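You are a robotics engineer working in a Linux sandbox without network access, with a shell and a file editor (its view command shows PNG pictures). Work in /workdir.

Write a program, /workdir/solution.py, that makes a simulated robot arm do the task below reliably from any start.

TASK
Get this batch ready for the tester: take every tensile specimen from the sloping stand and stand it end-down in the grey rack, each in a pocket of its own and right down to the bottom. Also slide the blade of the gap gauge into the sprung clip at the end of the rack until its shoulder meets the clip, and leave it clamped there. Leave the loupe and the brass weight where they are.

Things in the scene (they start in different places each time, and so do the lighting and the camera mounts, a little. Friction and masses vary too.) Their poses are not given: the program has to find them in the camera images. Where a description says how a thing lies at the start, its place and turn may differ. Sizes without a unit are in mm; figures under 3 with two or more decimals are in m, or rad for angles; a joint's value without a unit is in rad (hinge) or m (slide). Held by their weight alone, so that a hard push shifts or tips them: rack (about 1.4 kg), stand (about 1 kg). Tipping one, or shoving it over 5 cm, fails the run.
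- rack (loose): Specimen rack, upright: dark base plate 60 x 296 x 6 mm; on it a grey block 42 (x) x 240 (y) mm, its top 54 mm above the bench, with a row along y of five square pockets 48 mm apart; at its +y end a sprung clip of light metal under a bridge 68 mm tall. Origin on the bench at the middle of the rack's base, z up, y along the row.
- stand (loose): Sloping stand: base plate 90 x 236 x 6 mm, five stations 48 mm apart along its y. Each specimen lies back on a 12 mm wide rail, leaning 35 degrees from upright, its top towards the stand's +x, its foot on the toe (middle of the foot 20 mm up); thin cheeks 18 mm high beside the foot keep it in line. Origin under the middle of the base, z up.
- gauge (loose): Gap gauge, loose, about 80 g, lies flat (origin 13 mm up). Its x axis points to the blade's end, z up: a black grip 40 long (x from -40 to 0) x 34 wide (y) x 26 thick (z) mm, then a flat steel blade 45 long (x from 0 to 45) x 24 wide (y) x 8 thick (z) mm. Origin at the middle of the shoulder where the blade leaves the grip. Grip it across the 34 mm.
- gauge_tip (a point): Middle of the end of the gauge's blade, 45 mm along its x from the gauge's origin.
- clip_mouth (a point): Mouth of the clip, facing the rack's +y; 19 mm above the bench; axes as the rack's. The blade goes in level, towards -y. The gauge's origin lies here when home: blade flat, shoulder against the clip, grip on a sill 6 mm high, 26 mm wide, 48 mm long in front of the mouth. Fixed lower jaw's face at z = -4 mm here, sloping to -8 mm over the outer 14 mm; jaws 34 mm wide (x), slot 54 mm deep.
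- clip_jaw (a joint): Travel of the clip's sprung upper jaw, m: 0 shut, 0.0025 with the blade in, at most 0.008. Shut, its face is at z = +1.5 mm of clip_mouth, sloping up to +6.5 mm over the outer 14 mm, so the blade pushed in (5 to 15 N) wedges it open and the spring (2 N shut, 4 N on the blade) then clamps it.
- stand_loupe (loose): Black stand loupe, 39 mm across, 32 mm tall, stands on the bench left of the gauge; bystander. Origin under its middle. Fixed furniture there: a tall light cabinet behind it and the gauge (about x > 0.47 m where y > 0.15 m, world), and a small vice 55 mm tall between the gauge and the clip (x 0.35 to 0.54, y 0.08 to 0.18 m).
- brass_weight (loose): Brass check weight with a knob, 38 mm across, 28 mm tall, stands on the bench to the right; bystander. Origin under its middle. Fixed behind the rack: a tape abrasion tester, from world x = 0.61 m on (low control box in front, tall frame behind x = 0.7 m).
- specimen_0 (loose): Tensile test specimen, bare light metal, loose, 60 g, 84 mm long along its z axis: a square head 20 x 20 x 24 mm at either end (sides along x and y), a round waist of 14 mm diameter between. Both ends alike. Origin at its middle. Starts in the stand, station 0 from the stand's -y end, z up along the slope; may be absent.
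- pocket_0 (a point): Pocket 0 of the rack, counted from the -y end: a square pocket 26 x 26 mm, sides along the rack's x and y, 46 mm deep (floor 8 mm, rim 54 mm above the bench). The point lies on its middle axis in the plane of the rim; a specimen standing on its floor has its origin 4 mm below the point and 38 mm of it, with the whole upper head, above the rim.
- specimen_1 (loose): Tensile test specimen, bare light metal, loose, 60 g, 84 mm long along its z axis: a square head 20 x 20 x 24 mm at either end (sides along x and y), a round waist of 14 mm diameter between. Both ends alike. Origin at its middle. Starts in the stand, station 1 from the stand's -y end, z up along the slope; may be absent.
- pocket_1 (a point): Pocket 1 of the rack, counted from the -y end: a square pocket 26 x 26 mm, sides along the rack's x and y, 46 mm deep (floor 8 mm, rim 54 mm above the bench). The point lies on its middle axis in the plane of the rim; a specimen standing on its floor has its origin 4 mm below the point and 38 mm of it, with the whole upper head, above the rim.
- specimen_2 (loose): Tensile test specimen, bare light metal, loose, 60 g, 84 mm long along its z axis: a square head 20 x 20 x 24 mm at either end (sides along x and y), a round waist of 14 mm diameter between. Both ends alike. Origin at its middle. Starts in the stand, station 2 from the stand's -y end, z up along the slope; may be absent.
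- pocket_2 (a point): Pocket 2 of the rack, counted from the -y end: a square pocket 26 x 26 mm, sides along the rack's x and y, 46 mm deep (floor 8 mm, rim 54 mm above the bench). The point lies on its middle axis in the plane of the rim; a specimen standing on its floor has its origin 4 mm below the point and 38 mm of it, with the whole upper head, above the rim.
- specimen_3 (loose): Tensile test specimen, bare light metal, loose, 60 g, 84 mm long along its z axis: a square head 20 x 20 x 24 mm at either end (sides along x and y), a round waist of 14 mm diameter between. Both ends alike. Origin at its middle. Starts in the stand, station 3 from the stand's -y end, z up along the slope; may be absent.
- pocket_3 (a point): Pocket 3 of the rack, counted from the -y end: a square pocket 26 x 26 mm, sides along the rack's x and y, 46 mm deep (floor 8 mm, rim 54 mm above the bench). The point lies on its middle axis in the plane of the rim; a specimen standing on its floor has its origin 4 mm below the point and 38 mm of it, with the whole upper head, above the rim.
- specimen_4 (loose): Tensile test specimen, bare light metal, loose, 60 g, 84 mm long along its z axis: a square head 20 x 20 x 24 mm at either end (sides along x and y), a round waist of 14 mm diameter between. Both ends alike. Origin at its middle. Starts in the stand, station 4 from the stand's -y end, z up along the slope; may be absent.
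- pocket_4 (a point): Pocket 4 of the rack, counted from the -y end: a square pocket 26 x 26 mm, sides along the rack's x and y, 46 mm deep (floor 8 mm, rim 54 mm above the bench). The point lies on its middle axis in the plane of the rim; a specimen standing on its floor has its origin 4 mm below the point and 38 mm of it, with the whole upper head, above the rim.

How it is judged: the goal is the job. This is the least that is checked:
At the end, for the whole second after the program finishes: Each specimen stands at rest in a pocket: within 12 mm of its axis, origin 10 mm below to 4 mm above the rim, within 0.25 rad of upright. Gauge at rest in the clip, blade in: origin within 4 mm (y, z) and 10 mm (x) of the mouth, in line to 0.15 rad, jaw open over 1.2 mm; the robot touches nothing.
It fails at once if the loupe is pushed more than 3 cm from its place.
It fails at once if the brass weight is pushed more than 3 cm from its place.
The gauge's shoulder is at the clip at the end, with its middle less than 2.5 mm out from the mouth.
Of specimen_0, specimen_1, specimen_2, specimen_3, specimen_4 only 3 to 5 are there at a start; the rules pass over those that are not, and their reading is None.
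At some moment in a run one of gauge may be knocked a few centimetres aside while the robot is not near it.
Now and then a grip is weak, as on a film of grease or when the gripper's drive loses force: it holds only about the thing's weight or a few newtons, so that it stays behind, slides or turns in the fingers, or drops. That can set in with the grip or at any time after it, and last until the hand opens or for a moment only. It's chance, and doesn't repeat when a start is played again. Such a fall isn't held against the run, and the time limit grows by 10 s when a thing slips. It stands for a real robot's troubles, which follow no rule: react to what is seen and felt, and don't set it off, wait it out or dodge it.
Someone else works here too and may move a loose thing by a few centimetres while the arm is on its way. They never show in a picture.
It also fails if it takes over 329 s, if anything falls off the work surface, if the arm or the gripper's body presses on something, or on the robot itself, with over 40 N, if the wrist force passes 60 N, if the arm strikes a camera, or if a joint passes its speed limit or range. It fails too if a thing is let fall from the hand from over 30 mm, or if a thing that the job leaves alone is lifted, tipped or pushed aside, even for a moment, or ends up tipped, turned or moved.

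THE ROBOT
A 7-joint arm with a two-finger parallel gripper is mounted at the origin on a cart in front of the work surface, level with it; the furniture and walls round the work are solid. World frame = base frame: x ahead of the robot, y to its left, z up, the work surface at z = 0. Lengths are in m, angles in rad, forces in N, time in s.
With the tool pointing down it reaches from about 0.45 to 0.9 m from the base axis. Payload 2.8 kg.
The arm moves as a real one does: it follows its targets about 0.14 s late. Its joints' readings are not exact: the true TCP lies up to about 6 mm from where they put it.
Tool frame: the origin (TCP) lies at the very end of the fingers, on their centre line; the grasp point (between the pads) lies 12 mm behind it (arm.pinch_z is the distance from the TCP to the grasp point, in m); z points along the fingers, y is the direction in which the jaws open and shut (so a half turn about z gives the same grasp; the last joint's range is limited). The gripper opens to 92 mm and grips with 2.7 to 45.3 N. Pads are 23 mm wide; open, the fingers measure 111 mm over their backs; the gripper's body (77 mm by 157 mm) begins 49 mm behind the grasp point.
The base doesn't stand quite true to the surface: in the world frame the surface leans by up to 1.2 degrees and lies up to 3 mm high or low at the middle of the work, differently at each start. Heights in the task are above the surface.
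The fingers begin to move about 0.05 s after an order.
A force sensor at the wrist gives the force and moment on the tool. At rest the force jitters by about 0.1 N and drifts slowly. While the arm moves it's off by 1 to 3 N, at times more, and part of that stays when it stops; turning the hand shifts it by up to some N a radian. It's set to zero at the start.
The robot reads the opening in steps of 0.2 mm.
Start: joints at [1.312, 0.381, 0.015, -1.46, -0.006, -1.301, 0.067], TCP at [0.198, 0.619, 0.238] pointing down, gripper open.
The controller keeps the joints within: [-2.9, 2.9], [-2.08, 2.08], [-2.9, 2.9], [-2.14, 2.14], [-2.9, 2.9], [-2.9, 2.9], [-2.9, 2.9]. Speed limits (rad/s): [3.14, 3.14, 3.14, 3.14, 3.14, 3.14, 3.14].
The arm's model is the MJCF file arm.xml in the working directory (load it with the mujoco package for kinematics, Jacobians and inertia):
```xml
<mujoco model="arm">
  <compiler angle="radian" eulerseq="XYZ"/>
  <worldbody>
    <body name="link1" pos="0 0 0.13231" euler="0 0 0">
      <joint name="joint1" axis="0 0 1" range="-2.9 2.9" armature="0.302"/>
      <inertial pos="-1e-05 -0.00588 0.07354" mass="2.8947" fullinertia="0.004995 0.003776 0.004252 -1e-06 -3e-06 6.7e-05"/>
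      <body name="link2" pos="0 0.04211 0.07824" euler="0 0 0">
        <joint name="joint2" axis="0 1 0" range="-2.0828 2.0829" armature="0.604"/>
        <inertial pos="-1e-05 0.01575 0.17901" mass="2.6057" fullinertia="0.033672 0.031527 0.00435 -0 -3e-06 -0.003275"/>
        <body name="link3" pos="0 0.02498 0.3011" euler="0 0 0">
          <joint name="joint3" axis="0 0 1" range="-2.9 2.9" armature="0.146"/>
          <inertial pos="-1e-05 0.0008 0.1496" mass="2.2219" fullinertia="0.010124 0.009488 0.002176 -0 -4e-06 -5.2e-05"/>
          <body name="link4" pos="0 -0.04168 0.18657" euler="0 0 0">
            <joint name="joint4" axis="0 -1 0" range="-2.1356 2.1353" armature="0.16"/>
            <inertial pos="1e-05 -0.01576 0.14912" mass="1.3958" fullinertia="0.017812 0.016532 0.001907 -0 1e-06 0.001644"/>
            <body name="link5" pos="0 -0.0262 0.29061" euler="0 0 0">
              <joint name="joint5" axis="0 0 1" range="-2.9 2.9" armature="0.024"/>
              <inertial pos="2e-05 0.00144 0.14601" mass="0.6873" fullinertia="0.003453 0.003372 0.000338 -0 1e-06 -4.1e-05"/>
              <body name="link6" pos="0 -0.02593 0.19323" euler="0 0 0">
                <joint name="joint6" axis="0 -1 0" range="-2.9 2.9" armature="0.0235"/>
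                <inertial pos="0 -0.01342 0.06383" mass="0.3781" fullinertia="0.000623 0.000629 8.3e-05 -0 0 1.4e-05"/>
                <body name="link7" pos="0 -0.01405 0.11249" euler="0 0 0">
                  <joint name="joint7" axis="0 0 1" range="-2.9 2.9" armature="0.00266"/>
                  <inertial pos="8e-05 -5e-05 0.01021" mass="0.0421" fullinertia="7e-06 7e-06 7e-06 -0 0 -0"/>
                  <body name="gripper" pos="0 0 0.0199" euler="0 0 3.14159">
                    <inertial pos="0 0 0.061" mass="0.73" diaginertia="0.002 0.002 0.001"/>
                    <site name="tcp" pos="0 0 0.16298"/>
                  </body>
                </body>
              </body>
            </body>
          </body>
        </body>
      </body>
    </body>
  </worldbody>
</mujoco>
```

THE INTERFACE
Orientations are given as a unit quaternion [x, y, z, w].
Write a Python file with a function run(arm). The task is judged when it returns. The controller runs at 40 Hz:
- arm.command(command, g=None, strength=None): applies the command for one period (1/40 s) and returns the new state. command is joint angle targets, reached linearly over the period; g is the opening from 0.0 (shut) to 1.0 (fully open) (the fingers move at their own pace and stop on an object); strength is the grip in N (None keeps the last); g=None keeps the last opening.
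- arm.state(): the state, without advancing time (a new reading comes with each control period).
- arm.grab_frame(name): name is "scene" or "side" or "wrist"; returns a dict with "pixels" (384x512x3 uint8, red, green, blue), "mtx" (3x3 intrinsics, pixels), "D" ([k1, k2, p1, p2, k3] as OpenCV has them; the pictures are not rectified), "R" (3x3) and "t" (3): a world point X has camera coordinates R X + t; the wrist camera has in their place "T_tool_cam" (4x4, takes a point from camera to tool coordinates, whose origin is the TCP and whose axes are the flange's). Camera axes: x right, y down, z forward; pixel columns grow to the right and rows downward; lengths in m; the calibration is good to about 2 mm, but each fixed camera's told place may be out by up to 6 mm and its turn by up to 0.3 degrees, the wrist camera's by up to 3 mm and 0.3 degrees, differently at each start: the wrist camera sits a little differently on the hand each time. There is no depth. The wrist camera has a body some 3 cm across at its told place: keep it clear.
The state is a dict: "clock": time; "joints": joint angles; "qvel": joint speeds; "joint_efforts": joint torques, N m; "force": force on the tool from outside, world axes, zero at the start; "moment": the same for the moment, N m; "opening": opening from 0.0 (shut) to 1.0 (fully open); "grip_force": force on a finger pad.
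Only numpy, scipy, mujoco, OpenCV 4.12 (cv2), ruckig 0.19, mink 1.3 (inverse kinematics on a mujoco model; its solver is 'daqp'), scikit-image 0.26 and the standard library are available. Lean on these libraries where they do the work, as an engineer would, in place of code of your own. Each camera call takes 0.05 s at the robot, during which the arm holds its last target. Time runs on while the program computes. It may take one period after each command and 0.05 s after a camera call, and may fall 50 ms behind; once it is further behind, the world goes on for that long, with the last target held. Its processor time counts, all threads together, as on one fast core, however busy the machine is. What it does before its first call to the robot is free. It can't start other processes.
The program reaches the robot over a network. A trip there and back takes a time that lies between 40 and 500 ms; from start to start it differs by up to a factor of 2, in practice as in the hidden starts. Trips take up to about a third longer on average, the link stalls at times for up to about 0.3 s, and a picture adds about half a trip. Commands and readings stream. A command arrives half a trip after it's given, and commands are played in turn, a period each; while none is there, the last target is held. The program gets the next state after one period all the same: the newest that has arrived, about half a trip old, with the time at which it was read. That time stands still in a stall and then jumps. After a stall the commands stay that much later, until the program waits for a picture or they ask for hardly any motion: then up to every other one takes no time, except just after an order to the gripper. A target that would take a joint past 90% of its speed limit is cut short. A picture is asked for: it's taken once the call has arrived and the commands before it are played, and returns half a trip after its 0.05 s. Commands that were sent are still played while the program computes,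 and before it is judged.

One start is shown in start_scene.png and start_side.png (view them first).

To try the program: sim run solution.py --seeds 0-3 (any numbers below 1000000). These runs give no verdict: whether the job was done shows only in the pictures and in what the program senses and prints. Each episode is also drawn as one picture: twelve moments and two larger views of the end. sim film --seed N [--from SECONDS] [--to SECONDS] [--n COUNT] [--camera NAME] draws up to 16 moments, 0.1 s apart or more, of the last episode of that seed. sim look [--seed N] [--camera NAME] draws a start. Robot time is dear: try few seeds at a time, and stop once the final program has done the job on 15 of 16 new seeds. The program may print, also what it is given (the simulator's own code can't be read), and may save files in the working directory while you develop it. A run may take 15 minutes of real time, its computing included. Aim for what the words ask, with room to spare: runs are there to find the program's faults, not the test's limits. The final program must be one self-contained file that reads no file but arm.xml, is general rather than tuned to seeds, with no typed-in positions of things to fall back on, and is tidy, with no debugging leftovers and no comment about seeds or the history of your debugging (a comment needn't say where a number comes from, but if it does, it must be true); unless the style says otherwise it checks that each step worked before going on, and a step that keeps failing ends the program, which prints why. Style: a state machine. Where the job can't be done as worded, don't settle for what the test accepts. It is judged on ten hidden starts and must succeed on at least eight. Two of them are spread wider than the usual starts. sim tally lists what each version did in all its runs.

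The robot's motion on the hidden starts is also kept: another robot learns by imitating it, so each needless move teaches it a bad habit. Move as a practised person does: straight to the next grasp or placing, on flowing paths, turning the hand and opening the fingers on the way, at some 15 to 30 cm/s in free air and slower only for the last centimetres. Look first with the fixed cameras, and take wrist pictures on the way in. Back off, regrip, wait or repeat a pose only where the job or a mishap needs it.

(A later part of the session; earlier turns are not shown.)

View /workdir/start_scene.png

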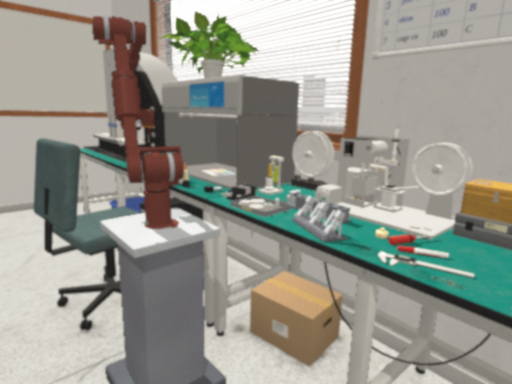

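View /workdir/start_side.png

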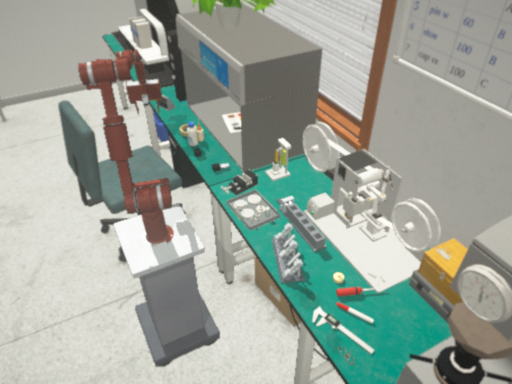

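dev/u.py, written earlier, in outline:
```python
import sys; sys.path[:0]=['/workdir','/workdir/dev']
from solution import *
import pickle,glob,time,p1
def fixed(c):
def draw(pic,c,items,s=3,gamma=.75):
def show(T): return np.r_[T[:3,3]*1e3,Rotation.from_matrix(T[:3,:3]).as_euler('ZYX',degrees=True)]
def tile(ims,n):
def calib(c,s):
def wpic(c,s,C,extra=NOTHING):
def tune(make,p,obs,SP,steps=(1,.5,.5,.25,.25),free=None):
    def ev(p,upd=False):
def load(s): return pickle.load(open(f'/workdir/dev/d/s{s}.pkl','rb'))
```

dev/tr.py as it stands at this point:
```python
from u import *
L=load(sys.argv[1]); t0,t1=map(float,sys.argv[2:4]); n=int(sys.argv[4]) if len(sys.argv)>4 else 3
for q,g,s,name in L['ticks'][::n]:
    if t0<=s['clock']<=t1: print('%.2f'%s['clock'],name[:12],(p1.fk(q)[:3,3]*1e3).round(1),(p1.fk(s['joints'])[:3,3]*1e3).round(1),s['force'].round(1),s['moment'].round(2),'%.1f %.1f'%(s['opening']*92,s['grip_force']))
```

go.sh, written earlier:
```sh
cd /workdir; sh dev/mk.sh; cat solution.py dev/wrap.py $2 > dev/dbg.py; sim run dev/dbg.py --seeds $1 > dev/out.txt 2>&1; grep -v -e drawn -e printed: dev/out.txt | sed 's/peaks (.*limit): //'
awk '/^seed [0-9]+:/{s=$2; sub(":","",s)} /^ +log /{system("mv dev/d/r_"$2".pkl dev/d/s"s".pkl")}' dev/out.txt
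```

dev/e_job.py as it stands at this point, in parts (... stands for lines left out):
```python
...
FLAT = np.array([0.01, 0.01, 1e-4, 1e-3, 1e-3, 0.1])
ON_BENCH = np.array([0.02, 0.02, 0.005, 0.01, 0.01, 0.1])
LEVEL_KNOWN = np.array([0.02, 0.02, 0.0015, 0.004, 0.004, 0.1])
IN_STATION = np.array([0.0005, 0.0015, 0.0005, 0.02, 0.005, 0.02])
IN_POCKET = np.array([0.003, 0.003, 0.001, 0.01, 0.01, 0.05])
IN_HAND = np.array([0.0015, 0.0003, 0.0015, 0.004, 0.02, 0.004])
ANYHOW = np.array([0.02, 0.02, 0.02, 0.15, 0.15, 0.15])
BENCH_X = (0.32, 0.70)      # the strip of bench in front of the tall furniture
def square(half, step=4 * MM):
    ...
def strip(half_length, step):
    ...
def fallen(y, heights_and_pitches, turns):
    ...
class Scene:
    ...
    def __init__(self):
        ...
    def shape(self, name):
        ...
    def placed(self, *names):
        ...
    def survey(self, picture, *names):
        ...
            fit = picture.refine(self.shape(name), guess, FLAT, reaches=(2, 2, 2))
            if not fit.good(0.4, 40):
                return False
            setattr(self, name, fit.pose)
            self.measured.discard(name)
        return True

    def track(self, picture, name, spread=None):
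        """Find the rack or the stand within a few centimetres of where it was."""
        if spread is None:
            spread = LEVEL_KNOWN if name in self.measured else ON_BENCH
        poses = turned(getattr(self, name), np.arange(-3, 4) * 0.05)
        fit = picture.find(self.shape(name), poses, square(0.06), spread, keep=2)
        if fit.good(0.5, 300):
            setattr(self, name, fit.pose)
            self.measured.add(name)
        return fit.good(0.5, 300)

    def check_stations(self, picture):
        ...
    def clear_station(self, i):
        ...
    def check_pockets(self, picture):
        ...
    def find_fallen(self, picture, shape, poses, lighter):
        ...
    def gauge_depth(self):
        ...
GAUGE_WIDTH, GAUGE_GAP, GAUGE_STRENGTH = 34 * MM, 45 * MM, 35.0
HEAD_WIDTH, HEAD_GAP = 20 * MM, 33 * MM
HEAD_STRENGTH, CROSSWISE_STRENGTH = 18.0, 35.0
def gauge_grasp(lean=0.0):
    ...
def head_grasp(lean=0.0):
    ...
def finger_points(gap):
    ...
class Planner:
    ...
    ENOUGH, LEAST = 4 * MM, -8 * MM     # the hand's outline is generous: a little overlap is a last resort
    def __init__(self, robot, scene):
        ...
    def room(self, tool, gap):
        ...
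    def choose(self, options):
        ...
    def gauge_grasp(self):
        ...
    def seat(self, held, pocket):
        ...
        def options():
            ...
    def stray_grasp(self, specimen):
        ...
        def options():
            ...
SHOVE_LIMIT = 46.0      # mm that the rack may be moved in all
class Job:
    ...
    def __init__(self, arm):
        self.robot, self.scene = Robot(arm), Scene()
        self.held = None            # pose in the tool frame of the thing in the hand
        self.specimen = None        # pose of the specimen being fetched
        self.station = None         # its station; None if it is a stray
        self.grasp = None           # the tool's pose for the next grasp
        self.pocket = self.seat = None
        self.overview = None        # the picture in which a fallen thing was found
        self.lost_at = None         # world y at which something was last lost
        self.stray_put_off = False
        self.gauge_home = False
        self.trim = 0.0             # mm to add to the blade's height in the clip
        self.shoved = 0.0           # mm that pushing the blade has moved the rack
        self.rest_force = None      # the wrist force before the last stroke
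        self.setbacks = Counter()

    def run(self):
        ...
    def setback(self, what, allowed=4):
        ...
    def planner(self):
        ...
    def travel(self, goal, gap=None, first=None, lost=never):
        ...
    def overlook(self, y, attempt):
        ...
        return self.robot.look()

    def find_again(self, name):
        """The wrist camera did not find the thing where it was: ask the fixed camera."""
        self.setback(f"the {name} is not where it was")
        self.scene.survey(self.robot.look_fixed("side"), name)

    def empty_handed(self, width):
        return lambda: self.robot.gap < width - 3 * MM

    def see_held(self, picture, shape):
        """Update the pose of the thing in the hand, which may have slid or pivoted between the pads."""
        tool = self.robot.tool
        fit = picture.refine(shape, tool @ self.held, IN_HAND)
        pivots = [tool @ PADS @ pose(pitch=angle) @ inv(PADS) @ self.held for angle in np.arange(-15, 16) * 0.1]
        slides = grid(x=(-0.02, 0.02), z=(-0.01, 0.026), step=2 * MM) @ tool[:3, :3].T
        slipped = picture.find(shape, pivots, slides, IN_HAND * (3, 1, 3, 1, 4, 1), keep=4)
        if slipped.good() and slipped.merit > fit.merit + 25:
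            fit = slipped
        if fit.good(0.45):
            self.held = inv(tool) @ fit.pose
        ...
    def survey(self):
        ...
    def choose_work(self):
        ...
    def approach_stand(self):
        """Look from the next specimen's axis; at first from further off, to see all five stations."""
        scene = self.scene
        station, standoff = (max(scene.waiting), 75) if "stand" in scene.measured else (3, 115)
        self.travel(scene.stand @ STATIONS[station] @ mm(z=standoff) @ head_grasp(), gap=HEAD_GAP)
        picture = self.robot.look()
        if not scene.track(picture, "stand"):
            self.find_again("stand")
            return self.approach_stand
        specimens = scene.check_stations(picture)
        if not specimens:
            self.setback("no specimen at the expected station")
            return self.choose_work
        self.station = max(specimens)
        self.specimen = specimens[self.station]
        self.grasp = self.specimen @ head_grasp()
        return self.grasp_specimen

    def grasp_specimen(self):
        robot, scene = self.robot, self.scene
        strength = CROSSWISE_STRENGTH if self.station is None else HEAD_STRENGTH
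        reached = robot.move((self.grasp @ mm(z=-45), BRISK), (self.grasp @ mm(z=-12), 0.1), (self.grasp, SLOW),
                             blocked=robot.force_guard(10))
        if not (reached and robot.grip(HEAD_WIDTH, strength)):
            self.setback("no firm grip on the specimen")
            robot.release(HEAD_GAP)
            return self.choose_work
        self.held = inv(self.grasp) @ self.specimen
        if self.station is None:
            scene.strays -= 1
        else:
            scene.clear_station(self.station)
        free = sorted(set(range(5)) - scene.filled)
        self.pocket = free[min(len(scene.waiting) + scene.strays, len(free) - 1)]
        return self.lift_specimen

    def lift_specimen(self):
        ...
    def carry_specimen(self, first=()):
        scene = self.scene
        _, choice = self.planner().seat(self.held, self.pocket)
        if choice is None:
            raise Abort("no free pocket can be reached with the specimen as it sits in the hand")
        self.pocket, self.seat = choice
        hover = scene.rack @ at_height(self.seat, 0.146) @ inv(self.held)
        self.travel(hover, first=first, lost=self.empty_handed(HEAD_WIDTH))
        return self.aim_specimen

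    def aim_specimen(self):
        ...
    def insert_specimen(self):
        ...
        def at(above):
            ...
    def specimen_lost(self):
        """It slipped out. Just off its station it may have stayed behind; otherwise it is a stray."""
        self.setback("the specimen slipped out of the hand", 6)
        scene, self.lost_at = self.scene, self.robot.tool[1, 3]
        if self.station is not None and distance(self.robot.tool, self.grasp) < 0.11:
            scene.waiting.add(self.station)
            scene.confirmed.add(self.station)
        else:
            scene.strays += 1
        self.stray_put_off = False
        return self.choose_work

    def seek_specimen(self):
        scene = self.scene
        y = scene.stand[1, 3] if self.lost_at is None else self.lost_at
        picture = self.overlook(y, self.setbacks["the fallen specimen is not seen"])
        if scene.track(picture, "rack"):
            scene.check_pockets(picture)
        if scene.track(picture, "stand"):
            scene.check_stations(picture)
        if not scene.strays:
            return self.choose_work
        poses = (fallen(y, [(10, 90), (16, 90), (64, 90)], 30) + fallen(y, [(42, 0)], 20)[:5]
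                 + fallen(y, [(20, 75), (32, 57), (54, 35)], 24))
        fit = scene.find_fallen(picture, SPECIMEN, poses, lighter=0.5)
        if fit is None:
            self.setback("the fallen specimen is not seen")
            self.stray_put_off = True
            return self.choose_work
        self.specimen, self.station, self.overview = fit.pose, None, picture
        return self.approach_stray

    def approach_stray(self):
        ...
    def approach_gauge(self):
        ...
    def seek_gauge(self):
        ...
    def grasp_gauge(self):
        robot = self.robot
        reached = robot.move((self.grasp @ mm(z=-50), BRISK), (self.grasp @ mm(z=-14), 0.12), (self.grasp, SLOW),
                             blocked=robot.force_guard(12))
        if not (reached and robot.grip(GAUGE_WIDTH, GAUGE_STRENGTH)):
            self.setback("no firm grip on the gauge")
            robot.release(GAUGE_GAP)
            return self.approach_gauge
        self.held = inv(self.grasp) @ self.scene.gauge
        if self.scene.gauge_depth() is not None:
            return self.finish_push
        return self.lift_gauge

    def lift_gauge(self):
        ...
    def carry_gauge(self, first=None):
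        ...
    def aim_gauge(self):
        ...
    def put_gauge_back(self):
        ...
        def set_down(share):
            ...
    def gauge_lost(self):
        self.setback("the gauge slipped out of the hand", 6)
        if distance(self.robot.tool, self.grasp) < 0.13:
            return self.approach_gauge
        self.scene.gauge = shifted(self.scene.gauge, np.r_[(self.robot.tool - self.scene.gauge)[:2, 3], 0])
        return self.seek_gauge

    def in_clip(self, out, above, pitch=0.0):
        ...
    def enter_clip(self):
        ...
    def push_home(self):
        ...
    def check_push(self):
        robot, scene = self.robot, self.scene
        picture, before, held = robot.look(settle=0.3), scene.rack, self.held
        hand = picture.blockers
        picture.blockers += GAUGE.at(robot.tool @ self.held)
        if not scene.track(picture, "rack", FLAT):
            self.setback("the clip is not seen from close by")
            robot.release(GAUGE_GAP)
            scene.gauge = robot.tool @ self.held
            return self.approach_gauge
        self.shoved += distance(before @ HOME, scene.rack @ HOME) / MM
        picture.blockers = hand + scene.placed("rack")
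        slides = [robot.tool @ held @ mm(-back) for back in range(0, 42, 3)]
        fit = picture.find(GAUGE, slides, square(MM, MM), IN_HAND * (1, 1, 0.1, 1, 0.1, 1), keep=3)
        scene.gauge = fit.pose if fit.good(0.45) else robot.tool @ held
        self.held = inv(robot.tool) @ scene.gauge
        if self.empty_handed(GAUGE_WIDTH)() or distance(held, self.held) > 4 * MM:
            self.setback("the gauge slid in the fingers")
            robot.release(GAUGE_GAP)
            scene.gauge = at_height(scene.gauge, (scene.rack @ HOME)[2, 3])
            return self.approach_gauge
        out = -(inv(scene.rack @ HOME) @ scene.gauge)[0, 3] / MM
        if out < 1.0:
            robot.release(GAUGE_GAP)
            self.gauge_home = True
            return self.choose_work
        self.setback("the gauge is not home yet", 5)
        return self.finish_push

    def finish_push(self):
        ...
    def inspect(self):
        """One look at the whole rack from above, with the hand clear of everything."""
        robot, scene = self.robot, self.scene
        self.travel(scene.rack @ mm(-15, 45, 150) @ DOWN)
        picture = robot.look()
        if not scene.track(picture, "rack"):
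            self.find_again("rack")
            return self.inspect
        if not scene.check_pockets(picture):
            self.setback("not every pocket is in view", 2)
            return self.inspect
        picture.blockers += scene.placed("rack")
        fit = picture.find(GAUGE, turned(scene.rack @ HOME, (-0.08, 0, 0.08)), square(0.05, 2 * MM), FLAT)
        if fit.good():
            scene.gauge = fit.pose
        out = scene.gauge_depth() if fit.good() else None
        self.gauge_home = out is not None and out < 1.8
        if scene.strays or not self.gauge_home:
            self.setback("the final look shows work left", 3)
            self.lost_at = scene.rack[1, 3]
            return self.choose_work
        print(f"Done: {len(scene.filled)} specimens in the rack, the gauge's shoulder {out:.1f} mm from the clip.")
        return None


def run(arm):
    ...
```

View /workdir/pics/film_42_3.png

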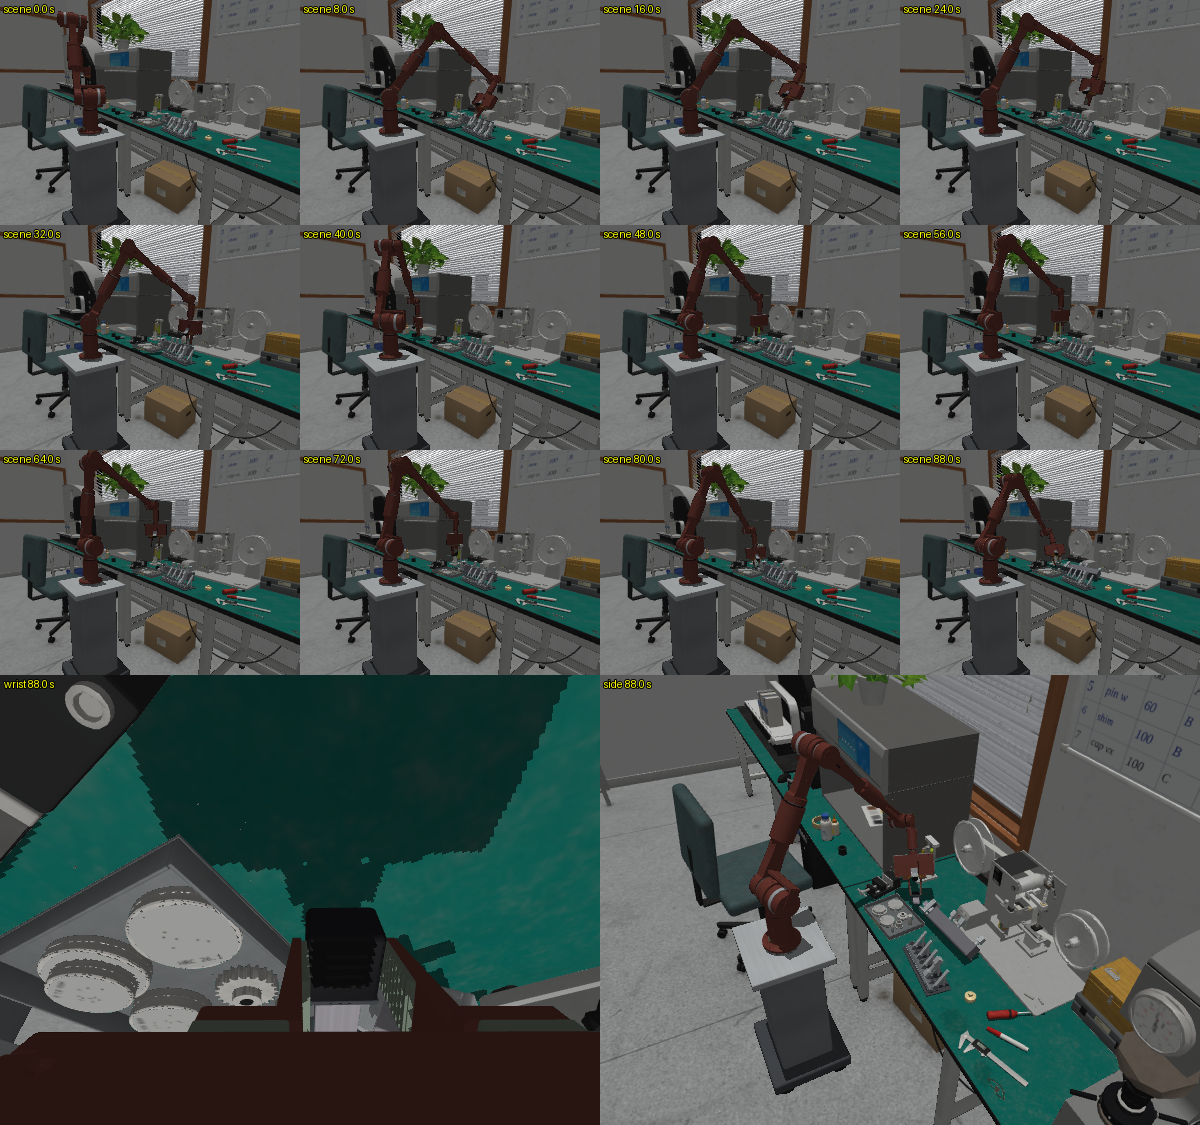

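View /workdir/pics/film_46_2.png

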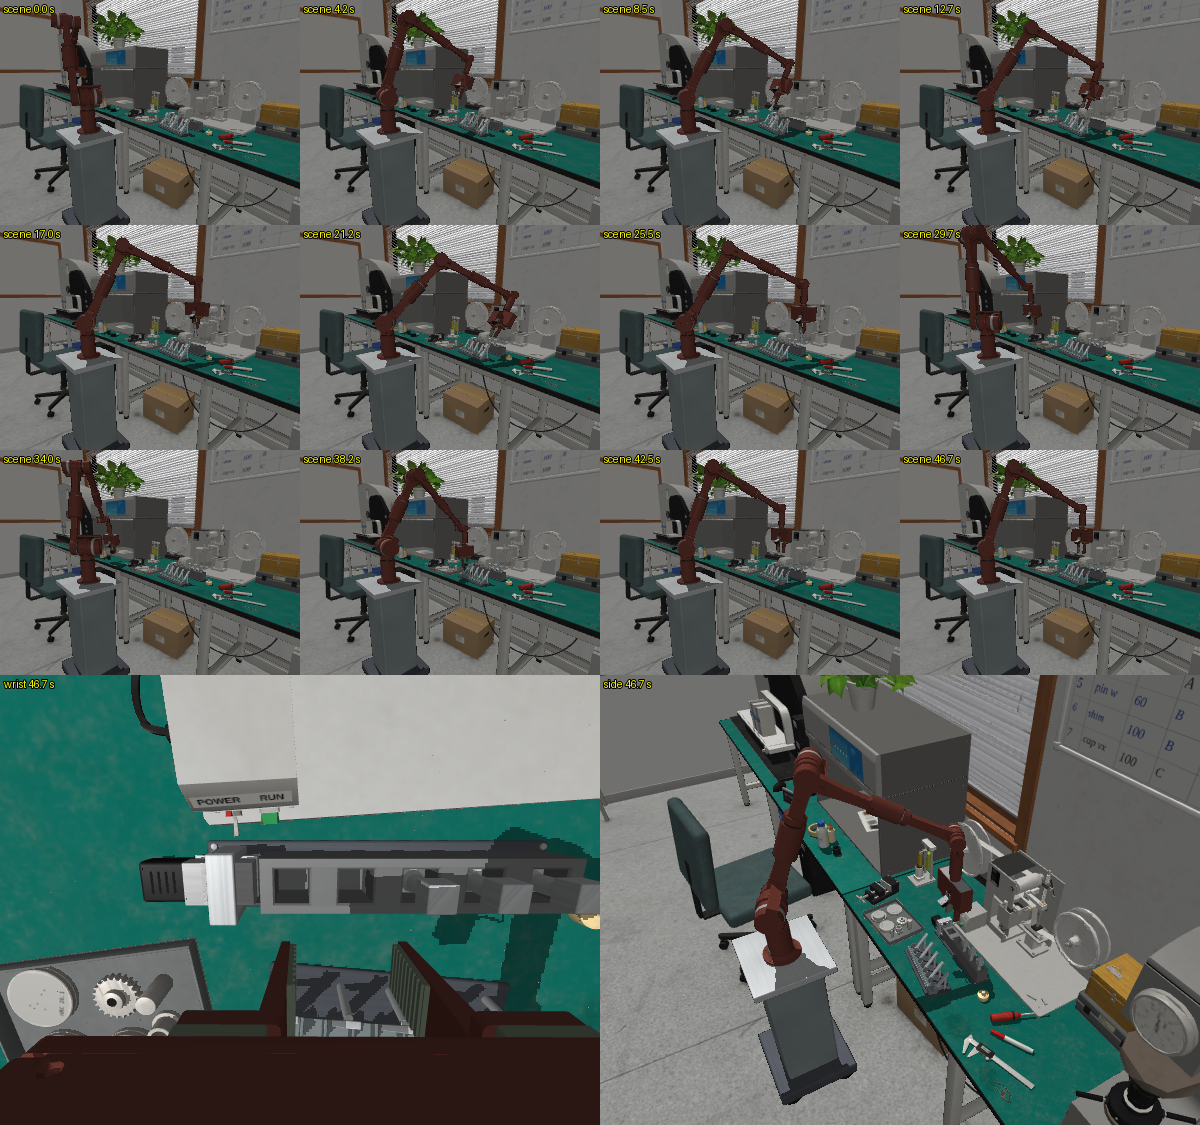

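```bash
cd /workdir && cat > dev/t15.py <<'E'
from u import *
class A:
    def state(s): return dict(joints=[1.312, 0.381, 0.015, -1.46, -0.006, -1.301, 0.067])
for s in range(4):
    L=load(s); n=[x for x in L['notes'] if x[0]=='approach_gauge'][0]; d=n[3]
    r=Robot(A()); r.mount=n[4]; sc=Scene(); 
    for k in ('rack','stand','gauge','filled','waiting'): setattr(sc,k,d[k])
    P=Planner(r,sc); print(s,show(sc.gauge),show(sc.rack))
    for lean in (0,-.15,-.3,.1):
        g=gauge_grasp(lean); t=sc.gauge@g; h=sc.rack@HOME@g
        print('  ',lean,'%.1f %.1f'%(P.room(t,GAUGE_GAP)*1e3,P.room(h,GAUGE_GAP)*1e3), r.can_reach(t), 'hand',P.obstacles.clearance(apply(h,HAND_POINTS)).min()*1e3,'fing',P.obstacles.clearance(apply(h,finger_points(GAUGE_GAP))).min()*1e3)
E
python dev/t15.py
```

```text
0 [431.46 246.84  18.52 -13.91  -0.28  -0.24] [ 555.75 -255.13    3.01   -4.63   -0.11    0.21]
   0 -inf 6.5 True hand 6.500000000000034 fing 9.000000000000036
   -0.15 12.7 10.3 True hand 14.180062924431969 fing 7.3358750140523625
   -0.3 8.0 9.0 True hand 22.552275191739163 fing 5.967387895119483
   0.1 -inf 2.4 True hand 2.4141154750813576 fing 6.761283516425694
1 [348.2  270.26  14.65 -19.4    0.19  -0.13] [ 554.17 -187.63    1.31    3.88    0.91   -0.49]
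   0 15.3 6.5 True hand 6.499999999999992 fing 8.999999999999966
   -0.15 20.5 10.3 True hand 14.180062924431885 fing 7.335875014052292
   -0.3 -inf 9.0 False hand 22.552275191739106 fing 5.967387895119434
   0.1 11.2 2.4 True hand 2.4141154750813576 fing 6.761283516425632
2 [420.56 379.51  18.7   12.83  -0.12  -0.16] [ 557.8  -323.43   -0.76   -4.08   -0.23   -0.16]
   0 20.9 3.5 True hand 3.4661659517714885 fing 9.000000000000064
   -0.15 35.6 5.4 True hand 5.366627966546106 fing 7.335875014052376
   -0.3 28.3 6.3 True hand 6.346377965217559 fing 5.967387895119525
   0.1 6.5 -0.5 True hand -0.5014489301699288 fing 6.761283516425714
3 [413.97 328.3   12.89 -13.78  -0.09   0.  ] [ 539.6  -208.15    0.95    0.42   -1.18   -0.29]
   0 18.1 6.5 True hand 6.499999999999992 fing 8.999999999999945
   -0.15 30.0 10.3 True hand 14.180062924431871 fing 7.335875014052272
   -0.3 22.7 9.0 True hand 22.552275191739092 fing 5.967387895119421
   0.1 3.7 2.4 True hand 2.414115475081344 fing 6.761283516425603
```

```bash
cd /workdir && python - <<'E'
import re
p='dev/e_job.py'; s=open(p).read()
def rep(a,b,cnt=1):
    global s
    assert s.count(a)>=1,a
    s=s.replace(a,b)
rep("self.travel(scene.rack @ mm(-15, 45, 150) @ DOWN)","self.travel(scene.rack @ mm(-12, 15, 185) @ DOWN)")
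rep("""        self.lost_at = None         # world y at which something was last lost
""","""        self.last_held = None       # the tool's pose when something was last felt in the hand
""")
rep("""        self.rest_force = None      # the wrist force before the last stroke
""","""        self.rest_force = None      # the wrist force before the last stroke
        self.last_out = np.inf      # mm that the shoulder was out after the last push
""")
rep("""    def empty_handed(self, width):
        return lambda: self.robot.gap < width - 3 * MM
""","""    def empty_handed(self, width):
        \"\"\"A test for the fingers having closed past a thing of this width.\"\"\"
        def test():
            if self.robot.gap < width - 3 * MM:
                return True
            self.last_held = self.robot.tool
            return False
        return test
""")
rep("""        self.held = inv(self.grasp) @ self.specimen
""","""        self.held, self.last_held = inv(self.grasp) @ self.specimen, self.grasp
""")
rep("""        self.held = inv(self.grasp) @ self.scene.gauge
""","""        self.held, self.last_held = inv(self.grasp) @ self.scene.gauge, self.grasp
""")
rep("""        scene, self.lost_at = self.scene, self.robot.tool[1, 3]
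        if self.station is not None and distance(self.robot.tool, self.grasp) < 0.11:
""","""        scene = self.scene
        self.search_y = self.last_held[1, 3]
        if self.station is not None and distance(self.last_held, self.grasp) < 0.07:
""")
rep("""        self.stray_put_off = False
        self.gauge_home""","""        self.search_y = None        # world y at which to look for a fallen specimen
        self.stray_put_off = False  # the specimens on the stand go first
        self.gauge_home""")
rep("y = scene.stand[1, 3] if self.lost_at is None else self.lost_at","y = scene.stand[1, 3] if self.search_y is None else self.search_y")
rep("self.lost_at = scene.rack[1, 3]","self.search_y = scene.rack[1, 3]")
rep("""        if distance(self.robot.tool, self.grasp) < 0.13:
            return self.approach_gauge
        self.scene.gauge = shifted(self.scene.gauge, np.r_[(self.robot.tool - self.scene.gauge)[:2, 3], 0])
""","""        if distance(self.last_held, self.grasp) < 0.1:
            return self.approach_gauge
        self.scene.gauge = at_height(self.last_held @ self.held, self.scene.gauge[2, 3])
""")
rep("""        if out < 1.0:
            robot.release""","""        no_nearer, self.last_out = out > self.last_out - 0.7, out
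        if out < 1.0 or out < 2.0 and no_nearer:
            robot.release""")
rep("""    def track(self, picture, name, spread=None):""","""    def track(self, picture, name, spread=None, support=0.5):""")
rep("""        if fit.good(0.5, 300):
            setattr""","""        if fit.good(support, 300):
            setattr""")
rep("return fit.good(0.5, 300)","return fit.good(support, 300)")
rep("""scene.track(picture, "rack", FLAT):""","""scene.track(picture, "rack", FLAT, support=0.38):""")
rep("out is not None and out < 1.8","out is not None and out < 2.0")
open(p,'w').write(s)
p='dev/a_geom.py'; s=open(p).read()
s='''"""Racks the tensile specimens and slides the gap gauge into the rack's clip.

The side camera gives the rough layout. Before each grasp and each insertion one wrist picture is matched
with edge models of the things, so that the last few centimetres do not depend on the arm's own accuracy.
The Job class at the end is the state machine that does the work.
"""
'''+s
open(p,'w').write(s)
E
cat > dev/p_drop.py <<'E'

# forced drops (dev only)
_cs=Job.carry_specimen; _n=[0]
import os
def carry_specimen(self,first=()):
    _n[0]+=1
    if _n[0] in DROPS:
        r=self.robot; k=[0]; t0=r.tick
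        def tick():
            k[0]+=1
            if k[0]==DROPS[_n[0]]: r.grip_order=(0.33,None); print('  forced drop at',_show(r.tool))
            if k[0]==DROPS[_n[0]]+6: r.grip_order=(0.0,None); r.tick=t0
            t0()
        r.tick=tick
    return _cs(self,first)
Job.carry_specimen=carry_specimen
DROPS={1:30,3:44}
E
python dev/tr.py 2 6 10 3; sh dev/go.sh 4-5 dev/p_drop.py
```

```text
6.00 grasp_specim [ 483.9 -260.7  125.6] [ 501.2 -285.7  154.1] [-1.8 -1.8  0. ] [-0.1  -0.35 -0.02] 33.0 0.0
6.08 grasp_specim [ 479.1 -254.8  117.6] [ 497.  -281.2  147.9] [-2.8 -1.3  1.3] [-0.08 -0.34 -0.03] 33.0 0.0
6.13 grasp_specim [ 474.4 -249.8  110. ] [ 493.6 -276.7  142.4] [-2.  -1.5  0.1] [-0.08 -0.34 -0.03] 33.0 0.0
6.23 grasp_specim [ 470.  -246.3  102.8] [ 487.9 -267.9  132.1] [-2.  -1.5  0.1] [-0.07 -0.33 -0.03] 33.0 0.0
6.29 grasp_specim [ 465.6 -244.3   96.2] [ 484.4 -262.7  125.9] [-1.4 -1.2 -0.1] [-0.06 -0.34 -0.03] 33.0 0.0
6.38 grasp_specim [ 461.5 -243.2   90. ] [ 479.2 -256.4  117.2] [-1.9 -0.2 -0.3] [-0.07 -0.33 -0.05] 33.0 0.0
6.44 grasp_specim [ 457.6 -242.5   84.2] [ 475.  -252.   110.4] [-1.2 -0.3  0.3] [-0.06 -0.34 -0.05] 33.0 0.0
6.50 grasp_specim [ 454.2 -241.9   79.2] [ 471.5 -248.9  104.8] [-1.6 -1.5  0.2] [-0.06 -0.34 -0.05] 33.0 0.0
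6.58 grasp_specim [ 451.4 -241.4   75.1] [ 467.1 -246.2   98.2] [-1.1 -1.2 -1. ] [-0.06 -0.34 -0.05] 33.0 0.0
6.67 grasp_specim [ 449.3 -241.    72. ] [ 461.6 -244.    90. ] [-2.2 -1.5 -0.8] [-0.07 -0.35 -0.04] 33.0 0.0
6.72 grasp_specim [ 447.9 -240.7   69.9] [ 459.1 -243.    86.2] [-1.  -0.2 -0.5] [-0.06 -0.35 -0.03] 33.0 0.0
6.83 grasp_specim [ 447.  -240.6   68.7] [ 454.8 -241.4   79.6] [-0.8 -0.9  0.3] [-0.07 -0.34 -0.04] 33.0 0.0
6.90 grasp_specim [ 446.7 -240.5   68.2] [ 452.2 -240.6   75.7] [-1.9 -1.2  0.5] [-0.06 -0.34 -0.04] 33.0 0.0
6.96 grasp_specim [ 446.7 -240.5   68.2] [ 450.5 -240.2   73.3] [-1.6 -0.9  0.1] [-0.08 -0.35 -0.03] 33.0 0.0
7.05 grasp_specim [ 446.7 -240.5   68.2] [ 448.6 -240.    70.7] [-1.8 -0.8  0.1] [-0.07 -0.35 -0.02] 33.0 0.0
7.12 grasp_specim [ 446.7 -240.5   68.2] [ 447.7 -240.1   69.5] [-1.4 -1.1  0.1] [-0.07 -0.35 -0.04] 33.0 0.0
7.21 grasp_specim [ 446.7 -240.5   68.2] [ 447.2 -240.2   68.9] [-1.7 -1.1  0.2] [-0.08 -0.33 -0.03] 33.0 0.0
7.27 grasp_specim [ 446.7 -240.5   68.2] [ 447.  -240.4   68.8] [-1.9 -1.2  0.4] [-0.1  -0.34 -0.03] 28.9 0.0
7.35 grasp_specim [ 446.7 -240.5   68.2] [ 446.9 -240.5   68.7] [-2.  -0.9  0.5] [-0.05 -0.28 -0.05] 20.0 17.9
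7.42 grasp_specim [ 446.7 -240.5   68.2] [ 446.9 -240.5   68.7] [-1.8 -1.   0.4] [-0.04 -0.3  -0.05] 20.0 17.9
7.50 lift_specime [ 446.7 -240.5   68.3] [ 446.9 -240.5   68.7] [-1.9 -0.9  0.7] [-0.02 -0.27 -0.06] 20.0 17.9
7.57 lift_specime [ 447.1 -240.6   69.1] [ 446.9 -240.5   68.7] [-1.9 -0.8  0.7] [-0.03 -0.3  -0.06] 20.0 17.9
7.65 lift_specime [ 448.2 -240.8   71.7] [ 446.9 -240.5   68.7] [-1.8 -1.   0.8] [-0.03 -0.3  -0.07] 20.0 17.9
7.72 lift_specime [ 450.4 -241.2   77.6] [ 446.9 -240.5   68.7] [-1.7 -0.9  0.9] [-0.01 -0.3  -0.07] 20.0 17.9
7.79 lift_specime [ 454.1 -241.9   87.9] [ 446.9 -240.5   68.7] [-1.7 -0.8  1. ] [-0.02 -0.29 -0.06] 20.0 17.9
7.88 lift_specime [ 459.1 -242.8  102.5] [ 446.7 -240.4   68.9] [-1.6 -1.5 -0.3] [-0.08 -0.47 -0.04] 20.0 17.9
7.95 lift_specime [ 465.  -244.1  119.9] [ 446.6 -240.3   70.9] [-2.6 -1.2 -1.1] [-0.08 -0.4  -0.04] 20.0 17.9
8.03 lift_specime [ 471.5 -246.4  136.9] [ 448.7 -241.2   76.6] [-2.3 -1.1 -0.8] [-0.1  -0.43 -0.03] 20.0 17.9
8.10 lift_specime [ 479. -251.  150.] [ 452.6 -242.6   87.2] [-0.8 -1.3  0.9] [-0.09 -0.42 -0.03] 20.0 17.9
8.17 lift_specime [ 487.4 -258.6  157.7] [ 457.1 -243.8   99.8] [-1.6 -2.3 -0.8] [-0.08 -0.42 -0.04] 20.0 17.9
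8.22 lift_specime [ 496.8 -268.8  160.9] [ 461.7 -244.9  112.2] [-2.4 -1.4 -0.2] [-0.08 -0.41 -0.04] 20.0 17.9
8.30 lift_specime [ 506.6 -280.2  161.9] [ 468.4 -247.1  128.4] [-2.3 -0.6 -0. ] [-0.08 -0.38 -0.03] 20.0 17.9
8.39 lift_specime [ 516.4 -291.8  162.4] [ 477.9 -251.1  144.8] [-0.8 -0.3 -0.8] [-0.02 -0.33 -0.07] 20.0 17.9
8.47 lift_specime [ 526.1 -303.2  163. ] [ 486.5 -257.9  153.4] [ 0.2 -2.3  0.1] [-0.04 -0.34 -0.05] 20.0 17.9
8.53 lift_specime [ 534.5 -313.2  163.4] [ 495.5 -266.3  158.1] [ 0.8 -0.4  0.1] [-0.05 -0.36 -0.05] 20.0 17.9
8.62 lift_specime [ 540.6 -320.4  163.8] [ 506.3 -278.2  161.5] [-2.2 -1.4 -2.1] [-0.06 -0.25 -0.04] 20.0 17.9
8.70 lift_specime [ 543.8 -324.2  163.9] [ 516.6 -290.2  162.7] [-1.  -1.2 -0.8] [-0.03 -0.21 -0.03] 20.0 17.9
8.76 lift_specime [ 544.9 -325.4  164. ] [ 523.8 -298.8  163.3] [-0.7 -0.6 -1.2] [-0.04 -0.16 -0.02] 20.0 17.9
8.82 lift_specime [ 545.  -325.6  164. ] [ 531.3 -308.   164.1] [-2.7 -2.2 -0.6] [-0.06 -0.14 -0.03] 20.0 17.9
8.93 aim_specimen [ 545.  -325.6  164. ] [ 539.1 -319.4  165.2] [-2.4 -0.8 -0.8] [-0.03 -0.09 -0.03] 20.0 17.9
9.00 aim_specimen [ 545.  -325.6  164. ] [ 541.6 -325.6  165.6] [-3.6 -1.8 -0.3] [-0.09 -0.03 -0.02] 20.0 17.9
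9.50 insert_speci [ 545.  -325.6  164. ] [ 545.6 -324.8  164. ] [-2.1 -1.3 -0.6] [-0.01 -0.02 -0.03] 20.0 17.9
9.57 insert_speci [ 545.2 -325.9  163.9] [ 545.6 -324.6  164. ] [-1.8 -1.  -0.5] [-0.   -0.04 -0.02] 20.0 17.9
9.62 insert_speci [ 546.2 -327.7  163.4] [ 545.6 -324.8  164. ] [-2.2 -1.2 -0.6] [-0.03 -0.03 -0.03] 20.0 17.9
9.62 insert_speci [ 548.4 -331.8  161.9] [ 545.6 -324.8  164. ] [-2.2 -1.2 -0.6] [-0.03 -0.03 -0.03] 20.0 17.9
9.80 insert_speci [ 551.4 -337.3  158.5] [ 545.3 -325.1  164. ] [-2.  -1.2 -0.5] [-0.02 -0.03 -0.01] 20.0 17.9
9.87 insert_speci [ 554.1 -342.4  152.5] [ 545.3 -325.2  164. ] [-2.2 -1.  -0.5] [-0.01 -0.02 -0.03] 20.0 17.9
9.93 insert_speci [ 555.7 -345.4  144. ] [ 545.2 -325.5  164. ] [-2.1 -1.3 -0.7] [-0.   -0.03 -0.02] 20.0 17.9
seed 4: ran (52.67 s, 6.33 s of it while the program computed)
  {'wrist_N': 45.33, 'joint_speed': 0.69}
      forced drop at [444.6, -319.2, 108.0, -11.0, 35.4, 179.3]
    9.1 s: the specimen slipped out of the hand
      forced drop at [458.9, -270.3, 89.7, -19.0, -21.6, 178.6]
    27.8 s: the specimen slipped out of the hand
    40.0 s: the specimen met something on its way into the pocket
    42.8 s: the specimen met something on its way into the pocket
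    45.6 s: the specimen met something on its way into the pocket
    48.4 s: the specimen met something on its way into the pocket
    Stopped: the specimen met something on its way into the pocket, 5 times.
    log 1799221048.048
seed 5: ran (89.48 s, 8.27 s of it while the program computed)
  {'wrist_N': 35.2, 'joint_speed': 0.67}; upsets: ['gauge knocked at 21.6 s']
      forced drop at [442.5, -260.0, 105.4, -8.5, 34.9, -179.0]
    8.9 s: the specimen slipped out of the hand
      forced drop at [462.8, -331.6, 156.9, -7.7, 28.7, -178.9]
    24.8 s: the specimen slipped out of the hand
    40.5 s: the fallen specimen is not seen
    48.7 s: the specimen met something on its way into the pocket
    50.6 s: the specimen met something on its way into the pocket
    51.6 s: the specimen needs lining up afresh
    54.4 s: the specimen met something on its way into the pocket
      push: shoved 3.6 gauge [-0.3, -0.5, 0.3, 0.2, -0.0, -0.1] F [-1.6 -0.7 -2.5]
    Done: 5 specimens in the rack, the gauge's shoulder -1.0 mm from the clip.
    log 1799221099.139
2 run
```

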